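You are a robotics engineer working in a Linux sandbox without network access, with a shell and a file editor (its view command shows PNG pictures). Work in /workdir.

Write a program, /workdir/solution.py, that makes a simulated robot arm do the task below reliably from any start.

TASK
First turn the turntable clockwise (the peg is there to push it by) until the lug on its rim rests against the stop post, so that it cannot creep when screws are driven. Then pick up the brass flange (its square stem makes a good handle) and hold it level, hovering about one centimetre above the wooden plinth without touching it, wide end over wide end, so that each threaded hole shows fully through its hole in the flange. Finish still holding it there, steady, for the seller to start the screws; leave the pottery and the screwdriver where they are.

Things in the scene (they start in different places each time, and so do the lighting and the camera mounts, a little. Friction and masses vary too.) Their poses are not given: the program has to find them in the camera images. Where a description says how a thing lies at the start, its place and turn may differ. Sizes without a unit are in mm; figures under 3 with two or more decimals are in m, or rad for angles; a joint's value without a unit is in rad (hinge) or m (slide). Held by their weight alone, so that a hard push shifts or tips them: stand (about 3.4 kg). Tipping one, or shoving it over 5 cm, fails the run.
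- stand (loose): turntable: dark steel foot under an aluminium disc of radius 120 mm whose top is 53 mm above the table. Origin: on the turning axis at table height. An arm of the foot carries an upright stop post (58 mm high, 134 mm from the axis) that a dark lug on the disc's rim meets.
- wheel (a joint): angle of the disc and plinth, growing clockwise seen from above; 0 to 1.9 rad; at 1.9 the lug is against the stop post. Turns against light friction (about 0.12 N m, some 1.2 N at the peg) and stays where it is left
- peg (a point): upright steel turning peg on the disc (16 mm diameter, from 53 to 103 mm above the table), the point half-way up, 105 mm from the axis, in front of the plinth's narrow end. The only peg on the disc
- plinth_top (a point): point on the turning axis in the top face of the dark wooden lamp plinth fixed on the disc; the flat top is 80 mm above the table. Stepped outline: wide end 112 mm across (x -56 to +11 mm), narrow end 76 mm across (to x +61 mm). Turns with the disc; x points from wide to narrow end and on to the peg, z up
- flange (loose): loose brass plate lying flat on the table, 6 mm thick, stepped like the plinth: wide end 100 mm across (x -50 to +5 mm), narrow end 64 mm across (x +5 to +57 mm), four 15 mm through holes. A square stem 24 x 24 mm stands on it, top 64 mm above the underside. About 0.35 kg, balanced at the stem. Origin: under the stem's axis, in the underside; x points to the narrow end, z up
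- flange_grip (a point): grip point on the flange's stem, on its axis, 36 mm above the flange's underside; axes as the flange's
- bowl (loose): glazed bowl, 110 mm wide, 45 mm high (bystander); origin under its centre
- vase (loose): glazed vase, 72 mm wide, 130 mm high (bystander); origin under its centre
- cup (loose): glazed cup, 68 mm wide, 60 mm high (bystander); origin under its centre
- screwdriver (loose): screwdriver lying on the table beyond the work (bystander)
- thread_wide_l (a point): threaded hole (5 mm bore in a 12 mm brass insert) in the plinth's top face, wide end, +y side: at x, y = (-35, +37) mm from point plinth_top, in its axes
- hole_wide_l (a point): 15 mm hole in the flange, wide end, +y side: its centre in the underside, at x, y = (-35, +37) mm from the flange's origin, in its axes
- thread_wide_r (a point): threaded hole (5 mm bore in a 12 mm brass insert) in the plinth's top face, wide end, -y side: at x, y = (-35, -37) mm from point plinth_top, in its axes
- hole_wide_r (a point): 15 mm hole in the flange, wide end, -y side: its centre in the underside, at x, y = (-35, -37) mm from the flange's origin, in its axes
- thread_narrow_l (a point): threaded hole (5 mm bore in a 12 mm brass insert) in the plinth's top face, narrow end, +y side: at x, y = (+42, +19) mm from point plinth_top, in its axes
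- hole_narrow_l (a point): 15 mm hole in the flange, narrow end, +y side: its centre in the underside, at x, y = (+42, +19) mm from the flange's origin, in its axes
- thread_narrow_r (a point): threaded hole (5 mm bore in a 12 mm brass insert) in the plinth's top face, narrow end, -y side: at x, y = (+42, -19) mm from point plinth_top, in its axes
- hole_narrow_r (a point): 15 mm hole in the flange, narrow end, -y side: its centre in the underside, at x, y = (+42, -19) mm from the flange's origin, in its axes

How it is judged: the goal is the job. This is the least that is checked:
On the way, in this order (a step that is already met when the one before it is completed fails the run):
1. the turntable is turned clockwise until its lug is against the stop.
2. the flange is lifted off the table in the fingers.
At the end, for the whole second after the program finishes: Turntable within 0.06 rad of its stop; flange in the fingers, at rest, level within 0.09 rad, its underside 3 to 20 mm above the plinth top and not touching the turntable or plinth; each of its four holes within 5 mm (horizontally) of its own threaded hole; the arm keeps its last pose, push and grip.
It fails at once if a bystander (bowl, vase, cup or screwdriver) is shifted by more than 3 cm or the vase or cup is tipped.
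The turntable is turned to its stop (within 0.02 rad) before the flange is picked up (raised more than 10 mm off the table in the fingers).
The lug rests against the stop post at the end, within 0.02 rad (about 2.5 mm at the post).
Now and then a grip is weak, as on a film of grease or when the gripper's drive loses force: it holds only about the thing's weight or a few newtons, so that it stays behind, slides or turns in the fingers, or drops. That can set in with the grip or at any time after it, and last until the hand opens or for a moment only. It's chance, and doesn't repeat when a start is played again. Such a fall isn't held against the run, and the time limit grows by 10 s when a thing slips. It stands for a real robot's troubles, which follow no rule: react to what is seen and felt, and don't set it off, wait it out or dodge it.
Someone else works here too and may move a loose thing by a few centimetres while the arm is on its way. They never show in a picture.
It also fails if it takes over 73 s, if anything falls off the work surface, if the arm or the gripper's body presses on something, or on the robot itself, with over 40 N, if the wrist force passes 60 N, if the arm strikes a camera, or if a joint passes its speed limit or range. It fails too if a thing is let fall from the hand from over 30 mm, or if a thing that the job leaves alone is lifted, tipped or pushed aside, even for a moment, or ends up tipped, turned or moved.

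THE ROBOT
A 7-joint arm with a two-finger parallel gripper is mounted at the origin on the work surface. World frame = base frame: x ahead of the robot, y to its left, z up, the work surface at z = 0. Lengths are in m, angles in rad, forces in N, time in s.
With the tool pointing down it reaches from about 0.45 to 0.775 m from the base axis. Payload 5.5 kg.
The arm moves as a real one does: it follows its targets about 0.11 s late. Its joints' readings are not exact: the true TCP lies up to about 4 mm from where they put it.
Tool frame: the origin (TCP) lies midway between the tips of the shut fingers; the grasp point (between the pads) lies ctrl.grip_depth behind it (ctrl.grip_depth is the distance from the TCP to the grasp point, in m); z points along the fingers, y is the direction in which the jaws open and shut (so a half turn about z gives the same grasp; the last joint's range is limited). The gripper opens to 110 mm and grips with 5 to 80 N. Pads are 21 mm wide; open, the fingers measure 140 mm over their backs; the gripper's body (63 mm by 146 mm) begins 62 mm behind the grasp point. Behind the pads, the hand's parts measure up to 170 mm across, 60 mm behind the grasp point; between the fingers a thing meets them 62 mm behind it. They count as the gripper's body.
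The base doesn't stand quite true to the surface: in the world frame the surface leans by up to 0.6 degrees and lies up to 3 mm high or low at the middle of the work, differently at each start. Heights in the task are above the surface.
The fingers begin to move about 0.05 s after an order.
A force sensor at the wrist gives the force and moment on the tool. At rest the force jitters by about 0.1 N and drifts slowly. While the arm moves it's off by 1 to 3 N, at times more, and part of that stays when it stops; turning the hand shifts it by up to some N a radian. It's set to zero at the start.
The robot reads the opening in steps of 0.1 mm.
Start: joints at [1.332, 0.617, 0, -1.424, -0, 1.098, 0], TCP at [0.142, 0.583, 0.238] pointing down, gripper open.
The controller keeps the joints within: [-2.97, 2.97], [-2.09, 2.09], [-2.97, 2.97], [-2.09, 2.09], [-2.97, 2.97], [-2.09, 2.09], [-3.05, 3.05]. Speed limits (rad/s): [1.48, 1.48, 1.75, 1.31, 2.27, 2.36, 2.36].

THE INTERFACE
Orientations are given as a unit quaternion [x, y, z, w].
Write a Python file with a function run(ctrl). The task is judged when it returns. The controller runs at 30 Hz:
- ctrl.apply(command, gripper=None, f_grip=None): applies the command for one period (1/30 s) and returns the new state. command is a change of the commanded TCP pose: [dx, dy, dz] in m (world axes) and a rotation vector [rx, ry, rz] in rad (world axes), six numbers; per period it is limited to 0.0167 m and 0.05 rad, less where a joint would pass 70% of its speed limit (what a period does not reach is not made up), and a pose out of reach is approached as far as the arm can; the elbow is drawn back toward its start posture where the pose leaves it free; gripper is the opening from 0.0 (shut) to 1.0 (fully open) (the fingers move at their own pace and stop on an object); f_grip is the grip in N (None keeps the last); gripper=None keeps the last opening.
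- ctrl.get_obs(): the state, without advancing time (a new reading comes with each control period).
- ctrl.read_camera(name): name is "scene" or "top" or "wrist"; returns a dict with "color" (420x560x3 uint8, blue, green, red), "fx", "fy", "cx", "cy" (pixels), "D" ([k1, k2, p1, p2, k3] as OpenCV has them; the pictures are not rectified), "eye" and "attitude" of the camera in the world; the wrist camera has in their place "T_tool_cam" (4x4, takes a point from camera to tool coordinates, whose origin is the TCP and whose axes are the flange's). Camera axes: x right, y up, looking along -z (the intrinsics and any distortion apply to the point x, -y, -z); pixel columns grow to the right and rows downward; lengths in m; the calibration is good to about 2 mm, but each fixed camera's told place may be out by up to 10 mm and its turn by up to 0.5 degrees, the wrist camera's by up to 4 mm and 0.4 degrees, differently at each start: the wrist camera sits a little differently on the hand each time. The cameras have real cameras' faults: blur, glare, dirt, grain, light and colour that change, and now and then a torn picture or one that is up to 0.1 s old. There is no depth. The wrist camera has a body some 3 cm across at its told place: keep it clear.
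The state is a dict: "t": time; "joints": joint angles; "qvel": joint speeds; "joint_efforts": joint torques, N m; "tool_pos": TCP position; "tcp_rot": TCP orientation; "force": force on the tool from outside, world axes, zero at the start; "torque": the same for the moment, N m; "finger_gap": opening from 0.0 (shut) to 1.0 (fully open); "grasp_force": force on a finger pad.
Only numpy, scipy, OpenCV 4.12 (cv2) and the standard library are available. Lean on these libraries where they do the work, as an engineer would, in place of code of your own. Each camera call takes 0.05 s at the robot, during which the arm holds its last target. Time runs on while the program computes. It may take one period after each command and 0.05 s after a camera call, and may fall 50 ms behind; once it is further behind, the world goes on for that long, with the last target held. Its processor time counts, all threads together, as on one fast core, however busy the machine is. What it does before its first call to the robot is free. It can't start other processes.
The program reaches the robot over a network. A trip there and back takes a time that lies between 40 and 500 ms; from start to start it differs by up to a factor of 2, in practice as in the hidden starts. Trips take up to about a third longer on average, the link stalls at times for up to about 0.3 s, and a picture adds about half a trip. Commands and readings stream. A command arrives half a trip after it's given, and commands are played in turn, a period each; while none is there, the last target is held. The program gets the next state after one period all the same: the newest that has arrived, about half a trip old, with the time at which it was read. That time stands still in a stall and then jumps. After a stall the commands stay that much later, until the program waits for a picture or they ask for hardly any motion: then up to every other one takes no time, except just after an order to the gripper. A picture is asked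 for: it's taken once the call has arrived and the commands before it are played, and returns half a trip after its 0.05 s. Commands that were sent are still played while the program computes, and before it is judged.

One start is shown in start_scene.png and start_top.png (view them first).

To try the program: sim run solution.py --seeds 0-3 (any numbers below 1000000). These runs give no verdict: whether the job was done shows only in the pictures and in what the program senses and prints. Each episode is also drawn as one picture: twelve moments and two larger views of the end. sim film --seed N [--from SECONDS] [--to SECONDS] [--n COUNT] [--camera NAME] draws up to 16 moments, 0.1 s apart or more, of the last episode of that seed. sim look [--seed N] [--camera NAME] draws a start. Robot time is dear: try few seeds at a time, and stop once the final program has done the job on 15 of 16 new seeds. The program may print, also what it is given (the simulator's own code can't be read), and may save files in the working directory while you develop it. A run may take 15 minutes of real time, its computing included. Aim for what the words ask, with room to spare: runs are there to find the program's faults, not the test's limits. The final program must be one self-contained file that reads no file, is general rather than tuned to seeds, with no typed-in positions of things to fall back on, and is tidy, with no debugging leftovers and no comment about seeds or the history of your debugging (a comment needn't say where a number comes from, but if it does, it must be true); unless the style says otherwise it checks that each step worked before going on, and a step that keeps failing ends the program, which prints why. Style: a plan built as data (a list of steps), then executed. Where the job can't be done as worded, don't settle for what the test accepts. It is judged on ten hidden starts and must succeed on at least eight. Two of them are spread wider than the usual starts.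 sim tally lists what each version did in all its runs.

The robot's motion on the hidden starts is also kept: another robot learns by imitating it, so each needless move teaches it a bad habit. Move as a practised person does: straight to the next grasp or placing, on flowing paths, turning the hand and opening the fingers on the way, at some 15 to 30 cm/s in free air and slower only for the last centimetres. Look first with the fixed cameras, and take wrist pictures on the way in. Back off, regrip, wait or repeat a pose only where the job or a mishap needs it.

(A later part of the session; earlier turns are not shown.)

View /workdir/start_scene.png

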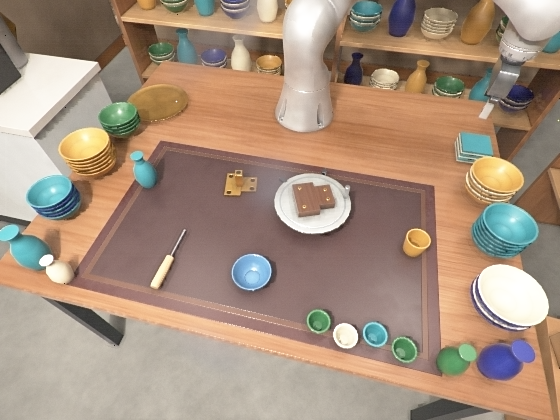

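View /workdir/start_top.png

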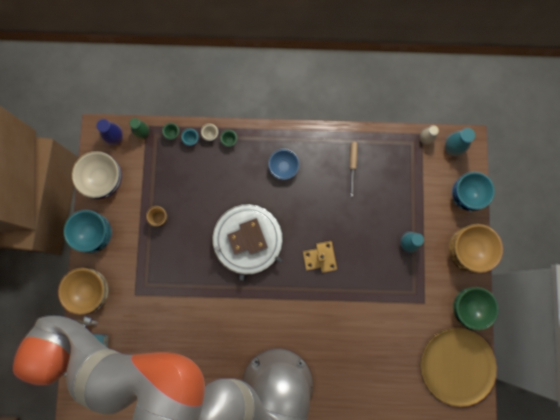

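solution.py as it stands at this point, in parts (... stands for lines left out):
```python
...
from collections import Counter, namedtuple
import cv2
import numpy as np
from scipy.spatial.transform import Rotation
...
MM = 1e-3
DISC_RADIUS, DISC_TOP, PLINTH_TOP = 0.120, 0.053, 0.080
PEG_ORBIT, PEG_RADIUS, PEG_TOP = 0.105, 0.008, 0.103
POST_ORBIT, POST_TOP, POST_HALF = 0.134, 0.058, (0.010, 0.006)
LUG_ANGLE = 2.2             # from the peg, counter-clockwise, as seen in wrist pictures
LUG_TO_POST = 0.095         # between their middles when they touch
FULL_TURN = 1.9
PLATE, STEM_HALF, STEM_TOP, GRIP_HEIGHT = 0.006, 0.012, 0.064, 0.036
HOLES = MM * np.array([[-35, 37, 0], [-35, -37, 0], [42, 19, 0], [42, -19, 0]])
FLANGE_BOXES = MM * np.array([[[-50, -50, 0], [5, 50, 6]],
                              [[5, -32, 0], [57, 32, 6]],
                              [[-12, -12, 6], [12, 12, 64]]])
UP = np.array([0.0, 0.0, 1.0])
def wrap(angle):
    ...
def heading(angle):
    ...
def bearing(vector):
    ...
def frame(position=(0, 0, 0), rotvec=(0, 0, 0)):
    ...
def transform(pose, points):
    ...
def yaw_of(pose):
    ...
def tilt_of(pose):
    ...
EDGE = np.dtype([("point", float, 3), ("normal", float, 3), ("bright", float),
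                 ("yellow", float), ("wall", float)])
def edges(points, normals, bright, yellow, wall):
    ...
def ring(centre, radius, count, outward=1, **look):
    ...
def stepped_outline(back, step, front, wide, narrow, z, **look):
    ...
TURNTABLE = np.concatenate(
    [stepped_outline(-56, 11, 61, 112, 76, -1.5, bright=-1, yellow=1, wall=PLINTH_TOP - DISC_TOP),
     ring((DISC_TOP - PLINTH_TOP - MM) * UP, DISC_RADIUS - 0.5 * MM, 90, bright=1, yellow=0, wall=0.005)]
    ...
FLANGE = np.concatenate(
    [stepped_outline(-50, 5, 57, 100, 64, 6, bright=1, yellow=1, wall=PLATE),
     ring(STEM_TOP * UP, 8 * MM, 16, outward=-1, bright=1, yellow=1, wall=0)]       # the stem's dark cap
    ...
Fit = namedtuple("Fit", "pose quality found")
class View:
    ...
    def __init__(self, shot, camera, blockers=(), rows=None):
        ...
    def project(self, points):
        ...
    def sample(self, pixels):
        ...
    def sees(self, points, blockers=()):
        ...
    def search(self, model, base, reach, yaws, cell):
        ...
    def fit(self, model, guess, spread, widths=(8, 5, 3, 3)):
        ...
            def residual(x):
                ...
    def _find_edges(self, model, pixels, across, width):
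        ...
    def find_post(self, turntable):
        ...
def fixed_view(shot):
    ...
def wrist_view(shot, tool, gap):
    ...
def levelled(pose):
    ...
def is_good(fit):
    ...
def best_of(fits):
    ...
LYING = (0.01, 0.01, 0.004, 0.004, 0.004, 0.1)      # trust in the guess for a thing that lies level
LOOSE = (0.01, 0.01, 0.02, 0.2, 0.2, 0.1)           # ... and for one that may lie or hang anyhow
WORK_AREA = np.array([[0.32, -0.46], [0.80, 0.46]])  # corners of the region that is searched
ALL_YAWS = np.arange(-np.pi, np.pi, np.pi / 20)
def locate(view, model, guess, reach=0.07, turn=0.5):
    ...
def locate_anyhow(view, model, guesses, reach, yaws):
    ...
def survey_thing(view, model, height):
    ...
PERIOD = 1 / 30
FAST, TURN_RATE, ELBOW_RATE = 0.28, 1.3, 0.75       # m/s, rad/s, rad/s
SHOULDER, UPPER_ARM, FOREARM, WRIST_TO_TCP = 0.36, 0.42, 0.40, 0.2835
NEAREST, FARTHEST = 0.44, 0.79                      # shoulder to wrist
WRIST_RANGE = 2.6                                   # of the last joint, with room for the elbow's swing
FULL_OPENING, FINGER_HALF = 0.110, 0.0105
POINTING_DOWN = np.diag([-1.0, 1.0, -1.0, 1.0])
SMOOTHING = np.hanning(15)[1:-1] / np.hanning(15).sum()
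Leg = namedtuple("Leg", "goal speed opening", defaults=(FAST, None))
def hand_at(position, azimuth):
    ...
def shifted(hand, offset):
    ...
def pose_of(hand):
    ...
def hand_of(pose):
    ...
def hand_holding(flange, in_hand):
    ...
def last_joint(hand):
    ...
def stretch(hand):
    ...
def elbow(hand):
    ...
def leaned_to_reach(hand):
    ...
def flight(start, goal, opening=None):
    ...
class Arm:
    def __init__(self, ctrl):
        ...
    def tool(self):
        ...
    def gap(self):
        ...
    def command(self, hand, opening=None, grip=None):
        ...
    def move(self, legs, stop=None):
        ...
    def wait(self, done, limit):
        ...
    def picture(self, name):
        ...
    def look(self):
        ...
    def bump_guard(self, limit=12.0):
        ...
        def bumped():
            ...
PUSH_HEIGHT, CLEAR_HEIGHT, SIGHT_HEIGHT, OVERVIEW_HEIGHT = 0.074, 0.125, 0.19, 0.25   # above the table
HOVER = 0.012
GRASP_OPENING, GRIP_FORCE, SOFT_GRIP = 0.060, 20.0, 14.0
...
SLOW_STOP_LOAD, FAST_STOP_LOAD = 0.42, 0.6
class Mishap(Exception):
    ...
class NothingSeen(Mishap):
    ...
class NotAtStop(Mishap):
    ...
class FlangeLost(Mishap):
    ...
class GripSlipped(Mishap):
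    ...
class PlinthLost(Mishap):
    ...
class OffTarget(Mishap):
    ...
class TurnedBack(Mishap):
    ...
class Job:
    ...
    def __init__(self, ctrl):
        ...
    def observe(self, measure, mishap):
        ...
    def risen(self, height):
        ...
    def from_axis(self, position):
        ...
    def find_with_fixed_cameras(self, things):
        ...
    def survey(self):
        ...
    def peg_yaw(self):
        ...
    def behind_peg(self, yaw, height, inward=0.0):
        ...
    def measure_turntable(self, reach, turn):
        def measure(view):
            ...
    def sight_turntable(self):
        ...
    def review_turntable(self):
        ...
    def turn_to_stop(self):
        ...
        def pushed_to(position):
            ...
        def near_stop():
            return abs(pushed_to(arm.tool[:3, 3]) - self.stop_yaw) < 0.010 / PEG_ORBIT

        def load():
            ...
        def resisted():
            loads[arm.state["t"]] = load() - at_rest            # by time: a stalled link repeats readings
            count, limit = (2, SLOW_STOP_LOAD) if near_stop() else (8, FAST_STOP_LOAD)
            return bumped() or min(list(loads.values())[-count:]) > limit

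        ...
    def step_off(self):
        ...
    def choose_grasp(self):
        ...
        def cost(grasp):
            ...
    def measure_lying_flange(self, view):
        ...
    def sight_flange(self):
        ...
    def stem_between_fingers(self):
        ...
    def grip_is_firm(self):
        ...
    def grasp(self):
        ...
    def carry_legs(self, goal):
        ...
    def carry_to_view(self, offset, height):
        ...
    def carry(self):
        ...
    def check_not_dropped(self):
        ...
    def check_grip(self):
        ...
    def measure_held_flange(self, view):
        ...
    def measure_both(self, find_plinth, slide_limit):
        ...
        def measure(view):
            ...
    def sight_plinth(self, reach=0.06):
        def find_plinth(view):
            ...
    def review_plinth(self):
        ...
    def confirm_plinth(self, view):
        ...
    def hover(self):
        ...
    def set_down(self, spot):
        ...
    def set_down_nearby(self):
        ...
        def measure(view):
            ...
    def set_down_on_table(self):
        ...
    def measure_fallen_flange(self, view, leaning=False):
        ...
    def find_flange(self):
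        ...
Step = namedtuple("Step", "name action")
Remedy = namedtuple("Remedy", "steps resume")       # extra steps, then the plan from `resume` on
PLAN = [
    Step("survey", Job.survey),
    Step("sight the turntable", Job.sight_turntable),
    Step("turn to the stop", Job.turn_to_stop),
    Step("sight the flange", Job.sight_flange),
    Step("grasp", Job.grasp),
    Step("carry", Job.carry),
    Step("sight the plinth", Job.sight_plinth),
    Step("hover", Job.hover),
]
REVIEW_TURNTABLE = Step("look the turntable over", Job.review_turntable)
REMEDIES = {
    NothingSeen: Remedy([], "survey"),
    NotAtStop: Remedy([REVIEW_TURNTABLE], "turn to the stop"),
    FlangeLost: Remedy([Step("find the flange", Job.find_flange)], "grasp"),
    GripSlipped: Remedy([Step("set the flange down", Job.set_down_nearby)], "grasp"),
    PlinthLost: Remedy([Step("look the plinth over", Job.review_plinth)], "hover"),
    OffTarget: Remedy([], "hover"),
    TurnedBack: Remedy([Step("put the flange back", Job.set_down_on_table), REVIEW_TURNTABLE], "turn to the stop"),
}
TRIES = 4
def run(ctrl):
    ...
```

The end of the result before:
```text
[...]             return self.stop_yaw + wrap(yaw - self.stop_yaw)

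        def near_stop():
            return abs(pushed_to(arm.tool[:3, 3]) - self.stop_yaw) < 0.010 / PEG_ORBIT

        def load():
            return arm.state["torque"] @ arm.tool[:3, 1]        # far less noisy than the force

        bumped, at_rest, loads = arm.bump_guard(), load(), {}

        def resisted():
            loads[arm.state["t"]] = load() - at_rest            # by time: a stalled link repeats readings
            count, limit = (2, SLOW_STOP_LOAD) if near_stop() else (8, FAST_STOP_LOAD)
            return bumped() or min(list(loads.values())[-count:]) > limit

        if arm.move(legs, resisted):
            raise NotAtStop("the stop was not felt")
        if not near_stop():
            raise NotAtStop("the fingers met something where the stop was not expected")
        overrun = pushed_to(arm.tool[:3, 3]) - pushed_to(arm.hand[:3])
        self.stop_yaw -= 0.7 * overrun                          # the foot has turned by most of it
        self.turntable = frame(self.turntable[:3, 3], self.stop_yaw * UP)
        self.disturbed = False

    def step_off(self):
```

```bash
cd /workdir; python3 - <<'E'
s=open('solution.py').read()
s=s.replace("return abs(pushed_to(arm.tool[:3, 3]) - self.stop_yaw) < 0.010 / PEG_ORBIT","return pushed_to(arm.tool[:3, 3]) < self.stop_yaw + 0.005 / PEG_ORBIT")
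s=s.replace("(2, SLOW_STOP_LOAD) if","(3, SLOW_STOP_LOAD) if")
open('solution.py','w').write(s)
E
sim run solution.py --seeds 1000-1007
```

```text
seed 1000: ran (16.42 s, 0.63 s of it while the program computed)
  peaks (forces smoothed over 0.04 s; joint_speed as a share of its limit): {'wrist_N': 6.14, 'joint_speed': 0.52}; upsets: ['flange was moved 30 mm at 2.6 s']
  printed:
    Holding the flange: holes within 0.3 mm of their threads, 11.3 mm above the plinth
seed 1001: ran (15.67 s, 0.88 s of it while the program computed)
  peaks (forces smoothed over 0.04 s; joint_speed as a share of its limit): {'wrist_N': 6.02, 'joint_speed': 0.52}; upsets: ['flange was moved 31 mm at 8.1 s']
  printed:
    Holding the flange: holes within 0.4 mm of their threads, 12.4 mm above the plinth
seed 1002: ran (15.95 s, 0.68 s of it while the program computed)
  peaks (forces smoothed over 0.04 s; joint_speed as a share of its limit): {'wrist_N': 5.49, 'joint_speed': 0.52}
  printed:
    Holding the flange: holes within 0.4 mm of their threads, 11.1 mm above the plinth
seed 1003: ran (15.93 s, 0.7 s of it while the program computed)
  peaks (forces smoothed over 0.04 s; joint_speed as a share of its limit): {'wrist_N': 6.32, 'joint_speed': 0.45}; upsets: ['flange was moved 34 mm at 6.9 s']
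  printed:
    Holding the flange: holes within 0.4 mm of their threads, 12.5 mm above the plinth
seed 1004: ran (13.75 s, 0.68 s of it while the program computed)
  peaks (forces smoothed over 0.04 s; joint_speed as a share of its limit): {'wrist_N': 6.7, 'joint_speed': 0.5}; upsets: ['flange was moved 32 mm at 6.7 s']
  printed:
    Holding the flange: holes within 0.3 mm of their threads, 11.6 mm above the plinth
seed 1005: ran (14.0 s, 0.67 s of it while the program computed)
  peaks (forces smoothed over 0.04 s; joint_speed as a share of its limit): {'wrist_N': 6.56, 'joint_speed': 0.42}
  printed:
    Holding the flange: holes within 0.5 mm of their threads, 11.2 mm above the plinth
seed 1006: ran (16.0 s, 0.75 s of it while the program computed)
  peaks (forces smoothed over 0.04 s; joint_speed as a share of its limit): {'wrist_N': 5.52, 'joint_speed': 0.49}; upsets: ['flange was moved 27 mm at 8.6 s']
  printed:
    Holding the flange: holes within 0.2 mm of their threads, 11.7 mm above the plinth
seed 1007: ran (16.27 s, 0.71 s of it while the program computed)
  peaks (forces smoothed over 0.04 s; joint_speed as a share of its limit): {'wrist_N': 6.82, 'joint_speed': 0.56}; upsets: ['flange was moved 19 mm at 1.8 s']
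  printed:
    Holding the flange: holes within 0.6 mm of their threads, 12.8 mm above the plinth
seed 1000 drawn, picture: /workdir/pics/film_42_1000.png
seed 1001 drawn, picture: /workdir/pics/film_42_1001.png
seed 1002 drawn, picture: /workdir/pics/film_42_1002.png
seed 1003 drawn, picture: /workdir/pics/film_42_1003.png
seed 1004 drawn, picture: /workdir/pics/film_42_1004.png
seed 1005 drawn, picture: /workdir/pics/film_42_1005.png
seed 1006 drawn, picture: /workdir/pics/film_42_1006.png
seed 1007 drawn, picture: /workdir/pics/film_42_1007.png
8 run
```

```bash
cd /workdir; sim run solution.py --seeds 1008-1015 | grep -v drawn; python3 -c "
import cv2,numpy as np,glob
t=[]
for s in range(1000,1016):
    im=cv2.imread(glob.glob(f'pics/film_*_{s}.png')[0]);x=im[675:,:600].copy();cv2.putText(x,str(s),(520,20),0,.7,(0,255,255),2);t.append(x)
m=np.vstack([np.hstack(t[i:i+4]) for i in range(0,16,4)]);cv2.imwrite('m.png',m)"
```

View /workdir/m.png

View /workdir/pics/film_42_1003.png

```text
seed 1008: ran (16.49 s, 0.72 s of it while the program computed)
  peaks (forces smoothed over 0.04 s; joint_speed as a share of its limit): {'wrist_N': 5.54, 'joint_speed': 0.49}; upsets: ['flange was moved 19 mm at 2.7 s']
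  printed:
    Holding the flange: holes within 0.2 mm of their threads, 12.2 mm above the plinth
seed 1009: ran (16.01 s, 0.7 s of it while the program computed)
  peaks (forces smoothed over 0.04 s; joint_speed as a share of its limit): {'wrist_N': 5.97, 'joint_speed': 0.54}; upsets: ['flange was moved 32 mm at 7.7 s']
  printed:
    Holding the flange: holes within 0.3 mm of their threads, 11.4 mm above the plinth
seed 1010: ran (15.67 s, 0.77 s of it while the program computed)
  peaks (forces smoothed over 0.04 s; joint_speed as a share of its limit): {'wrist_N': 5.89, 'joint_speed': 0.51}
  printed:
    Holding the flange: holes within 0.4 mm of their threads, 12.8 mm above the plinth
seed 1011: ran (14.52 s, 0.66 s of it while the program computed)
  peaks (forces smoothed over 0.04 s; joint_speed as a share of its limit): {'wrist_N': 5.53, 'joint_speed': 0.46}; upsets: ['flange was moved 32 mm at 2.8 s']
  printed:
    Holding the flange: holes within 0.4 mm of their threads, 11.5 mm above the plinth
seed 1012: ran (15.65 s, 0.66 s of it while the program computed)
  peaks (forces smoothed over 0.04 s; joint_speed as a share of its limit): {'wrist_N': 6.06, 'joint_speed': 0.47}
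  printed:
    Holding the flange: holes within 0.3 mm of their threads, 11.6 mm above the plinth
seed 1013: ran (14.63 s, 0.65 s of it while the program computed)
  peaks (forces smoothed over 0.04 s; joint_speed as a share of its limit): {'wrist_N': 6.84, 'joint_speed': 0.52}; upsets: ['flange was moved 30 mm at 7.7 s']
  printed:
    Holding the flange: holes within 0.2 mm of their threads, 11.6 mm above the plinth
seed 1014: ran (14.52 s, 0.67 s of it while the program computed)
  peaks (forces smoothed over 0.04 s; joint_speed as a share of its limit): {'wrist_N': 5.41, 'joint_speed': 0.5}
  printed:
    Holding the flange: holes within 0.7 mm of their threads, 11.1 mm above the plinth
seed 1015: ran (19.09 s, 0.97 s of it while the program computed)
  peaks (forces smoothed over 0.04 s; joint_speed as a share of its limit): {'wrist_N': 6.58, 'joint_speed': 0.48}; upsets: ['flange was moved 29 mm at 2.5 s']
  printed:
    'carry' failed: the flange slipped out of the fingers
    Holding the flange: holes within 0.6 mm of their threads, 13.1 mm above the plinth
8 run
```

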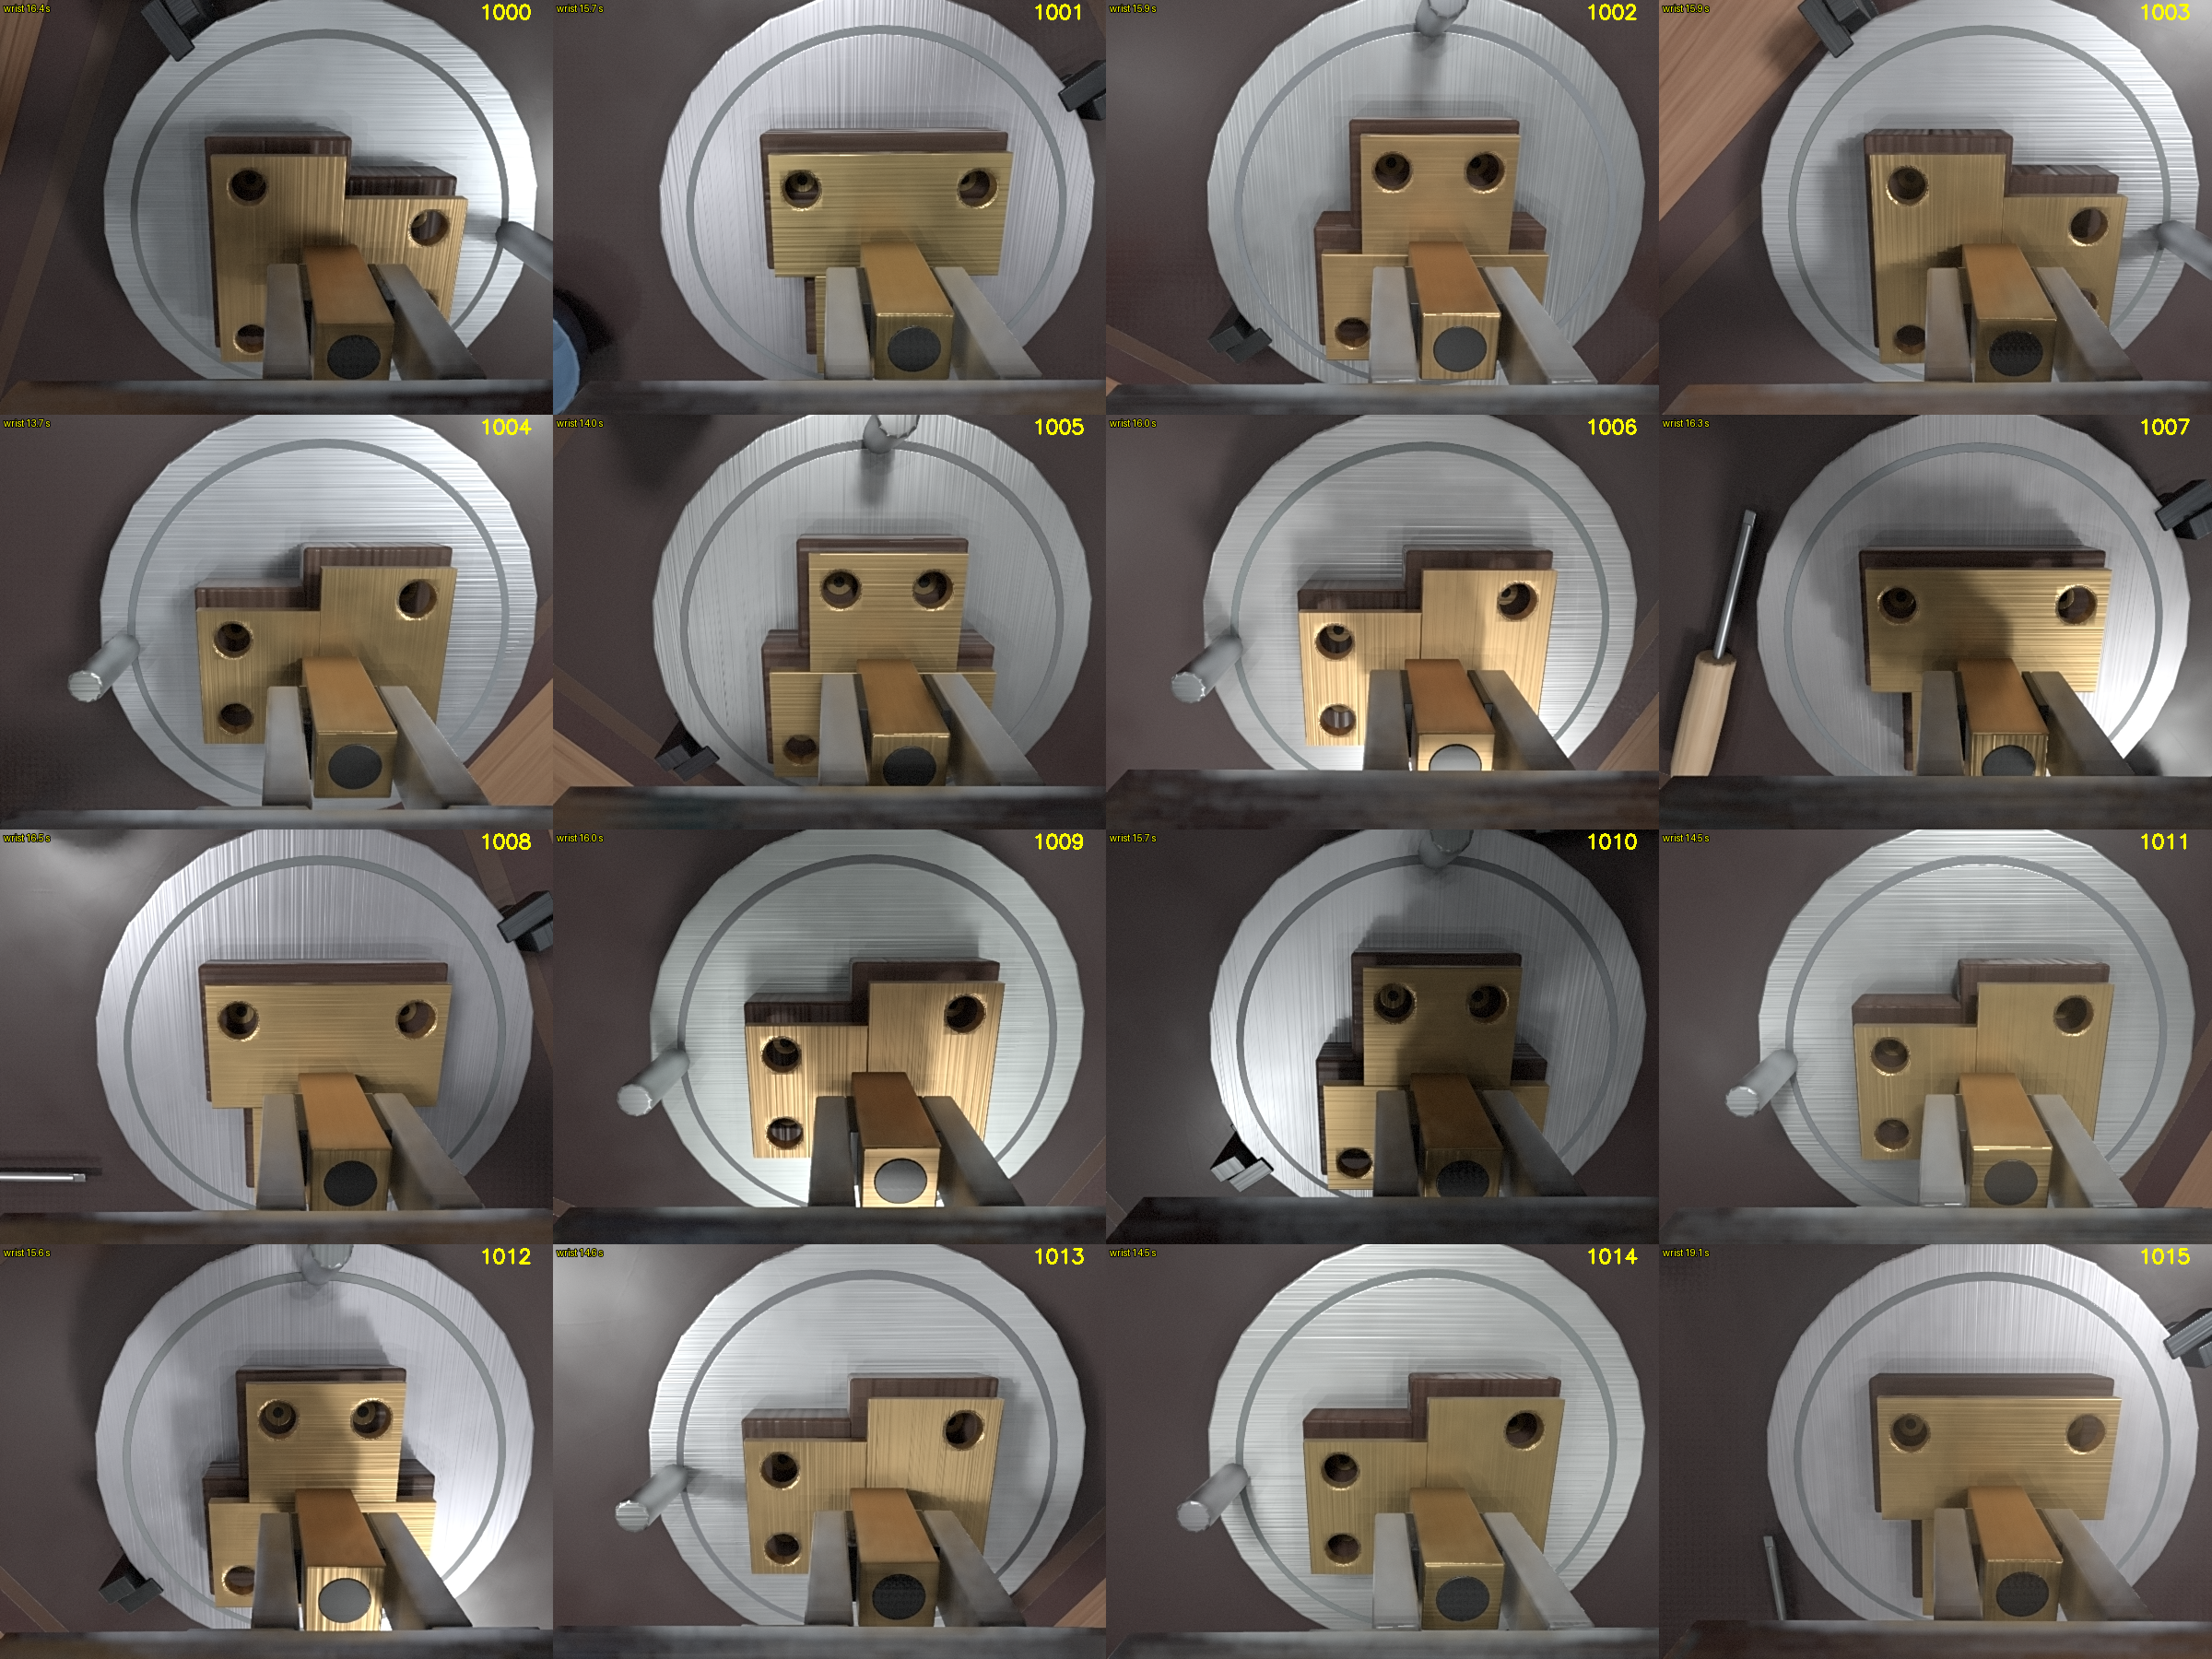

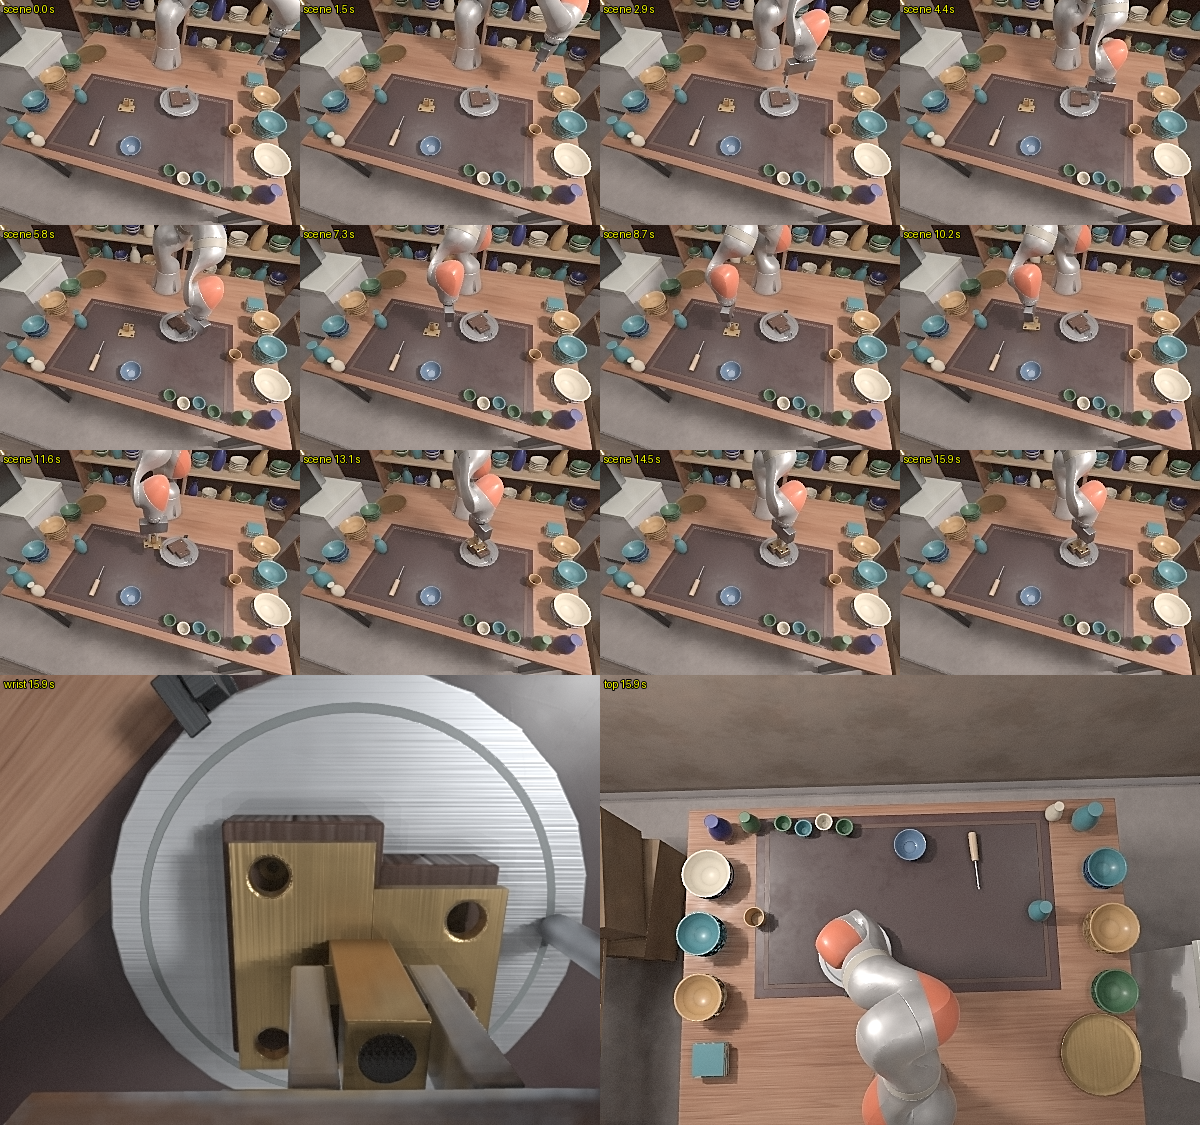

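```bash
cd /workdir; f=$(sim film --seed 1015 --from 10 --to 15 --n 12 --camera scene | awk '{print $2}'); cp $f m.png; sim tally | tail -15; grep -nE "seed|dbg|open\(|pickle" solution.py; wc -l solution.py
```

View /workdir/m.png

```text
version 1, probe.py: 2 runs, on seeds 0-1; peak wrist force 0 N, highest fall 0 mm, largest shift of a thing to be left alone 0 mm
version 2, probe2.py: 1 runs, on seeds 0; peak wrist force 2 N, highest fall 0 mm, largest shift of a thing to be left alone 0 mm
version 3, dev.py: 3 runs, on seeds 0-2; peak wrist force 5 N, highest fall 0 mm, largest shift of a thing to be left alone 0 mm
version 4, dev.py: 12 runs, on seeds 0-3,8-15; peak wrist force 9 N, highest fall 0 mm, largest shift of a thing to be left alone 0 mm
version 5, touch.py: 4 runs, on seeds 4-7; peak wrist force 23 N, highest fall 0 mm, largest shift of a thing to be left alone 0 mm
version 6, slip.py: 4 runs, on seeds 16-19; peak wrist force 43 N, highest fall 87 mm, largest shift of a thing to be left alone 0 mm
version 7, slip.py: 4 runs, on seeds 20-23; peak wrist force 8 N, highest fall 50 mm, largest shift of a thing to be left alone 0 mm
version 8, slip.py: 4 runs, on seeds 24-27; peak wrist force 8 N, highest fall 25 mm, largest shift of a thing to be left alone 0 mm
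version 9, solution.py as it stands: 16 runs, on seeds 1000-1015; peak wrist force 7 N, highest fall 0 mm, largest shift of a thing to be left alone 0 mm
888 solution.py
```

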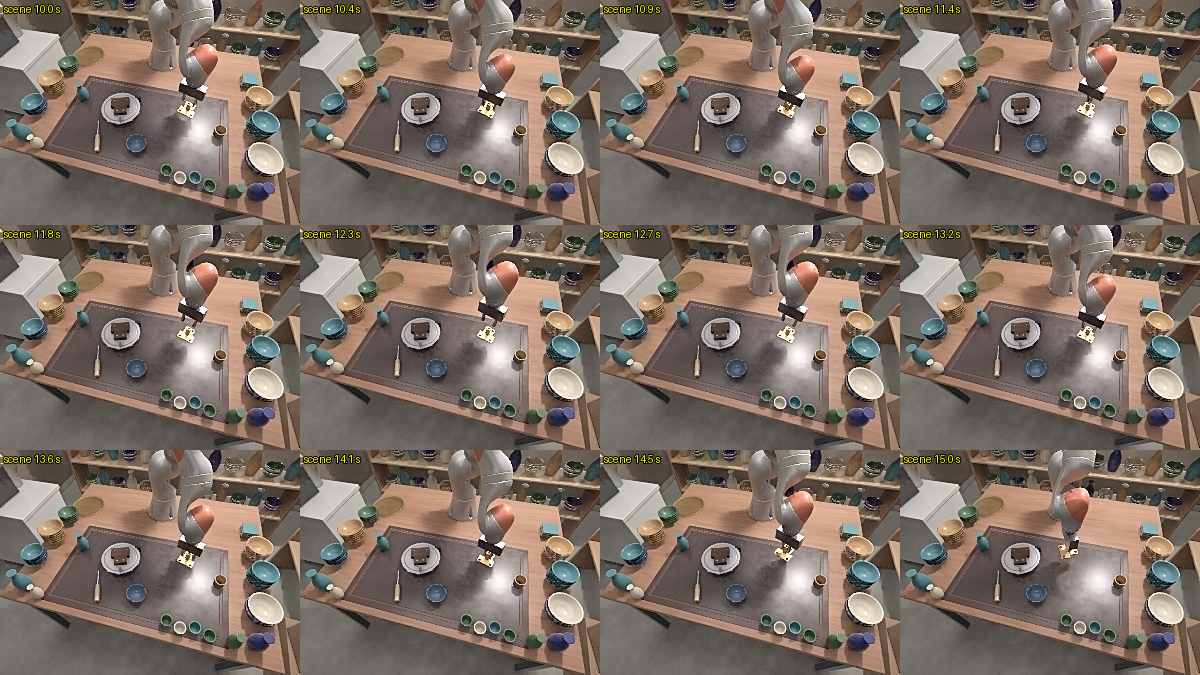

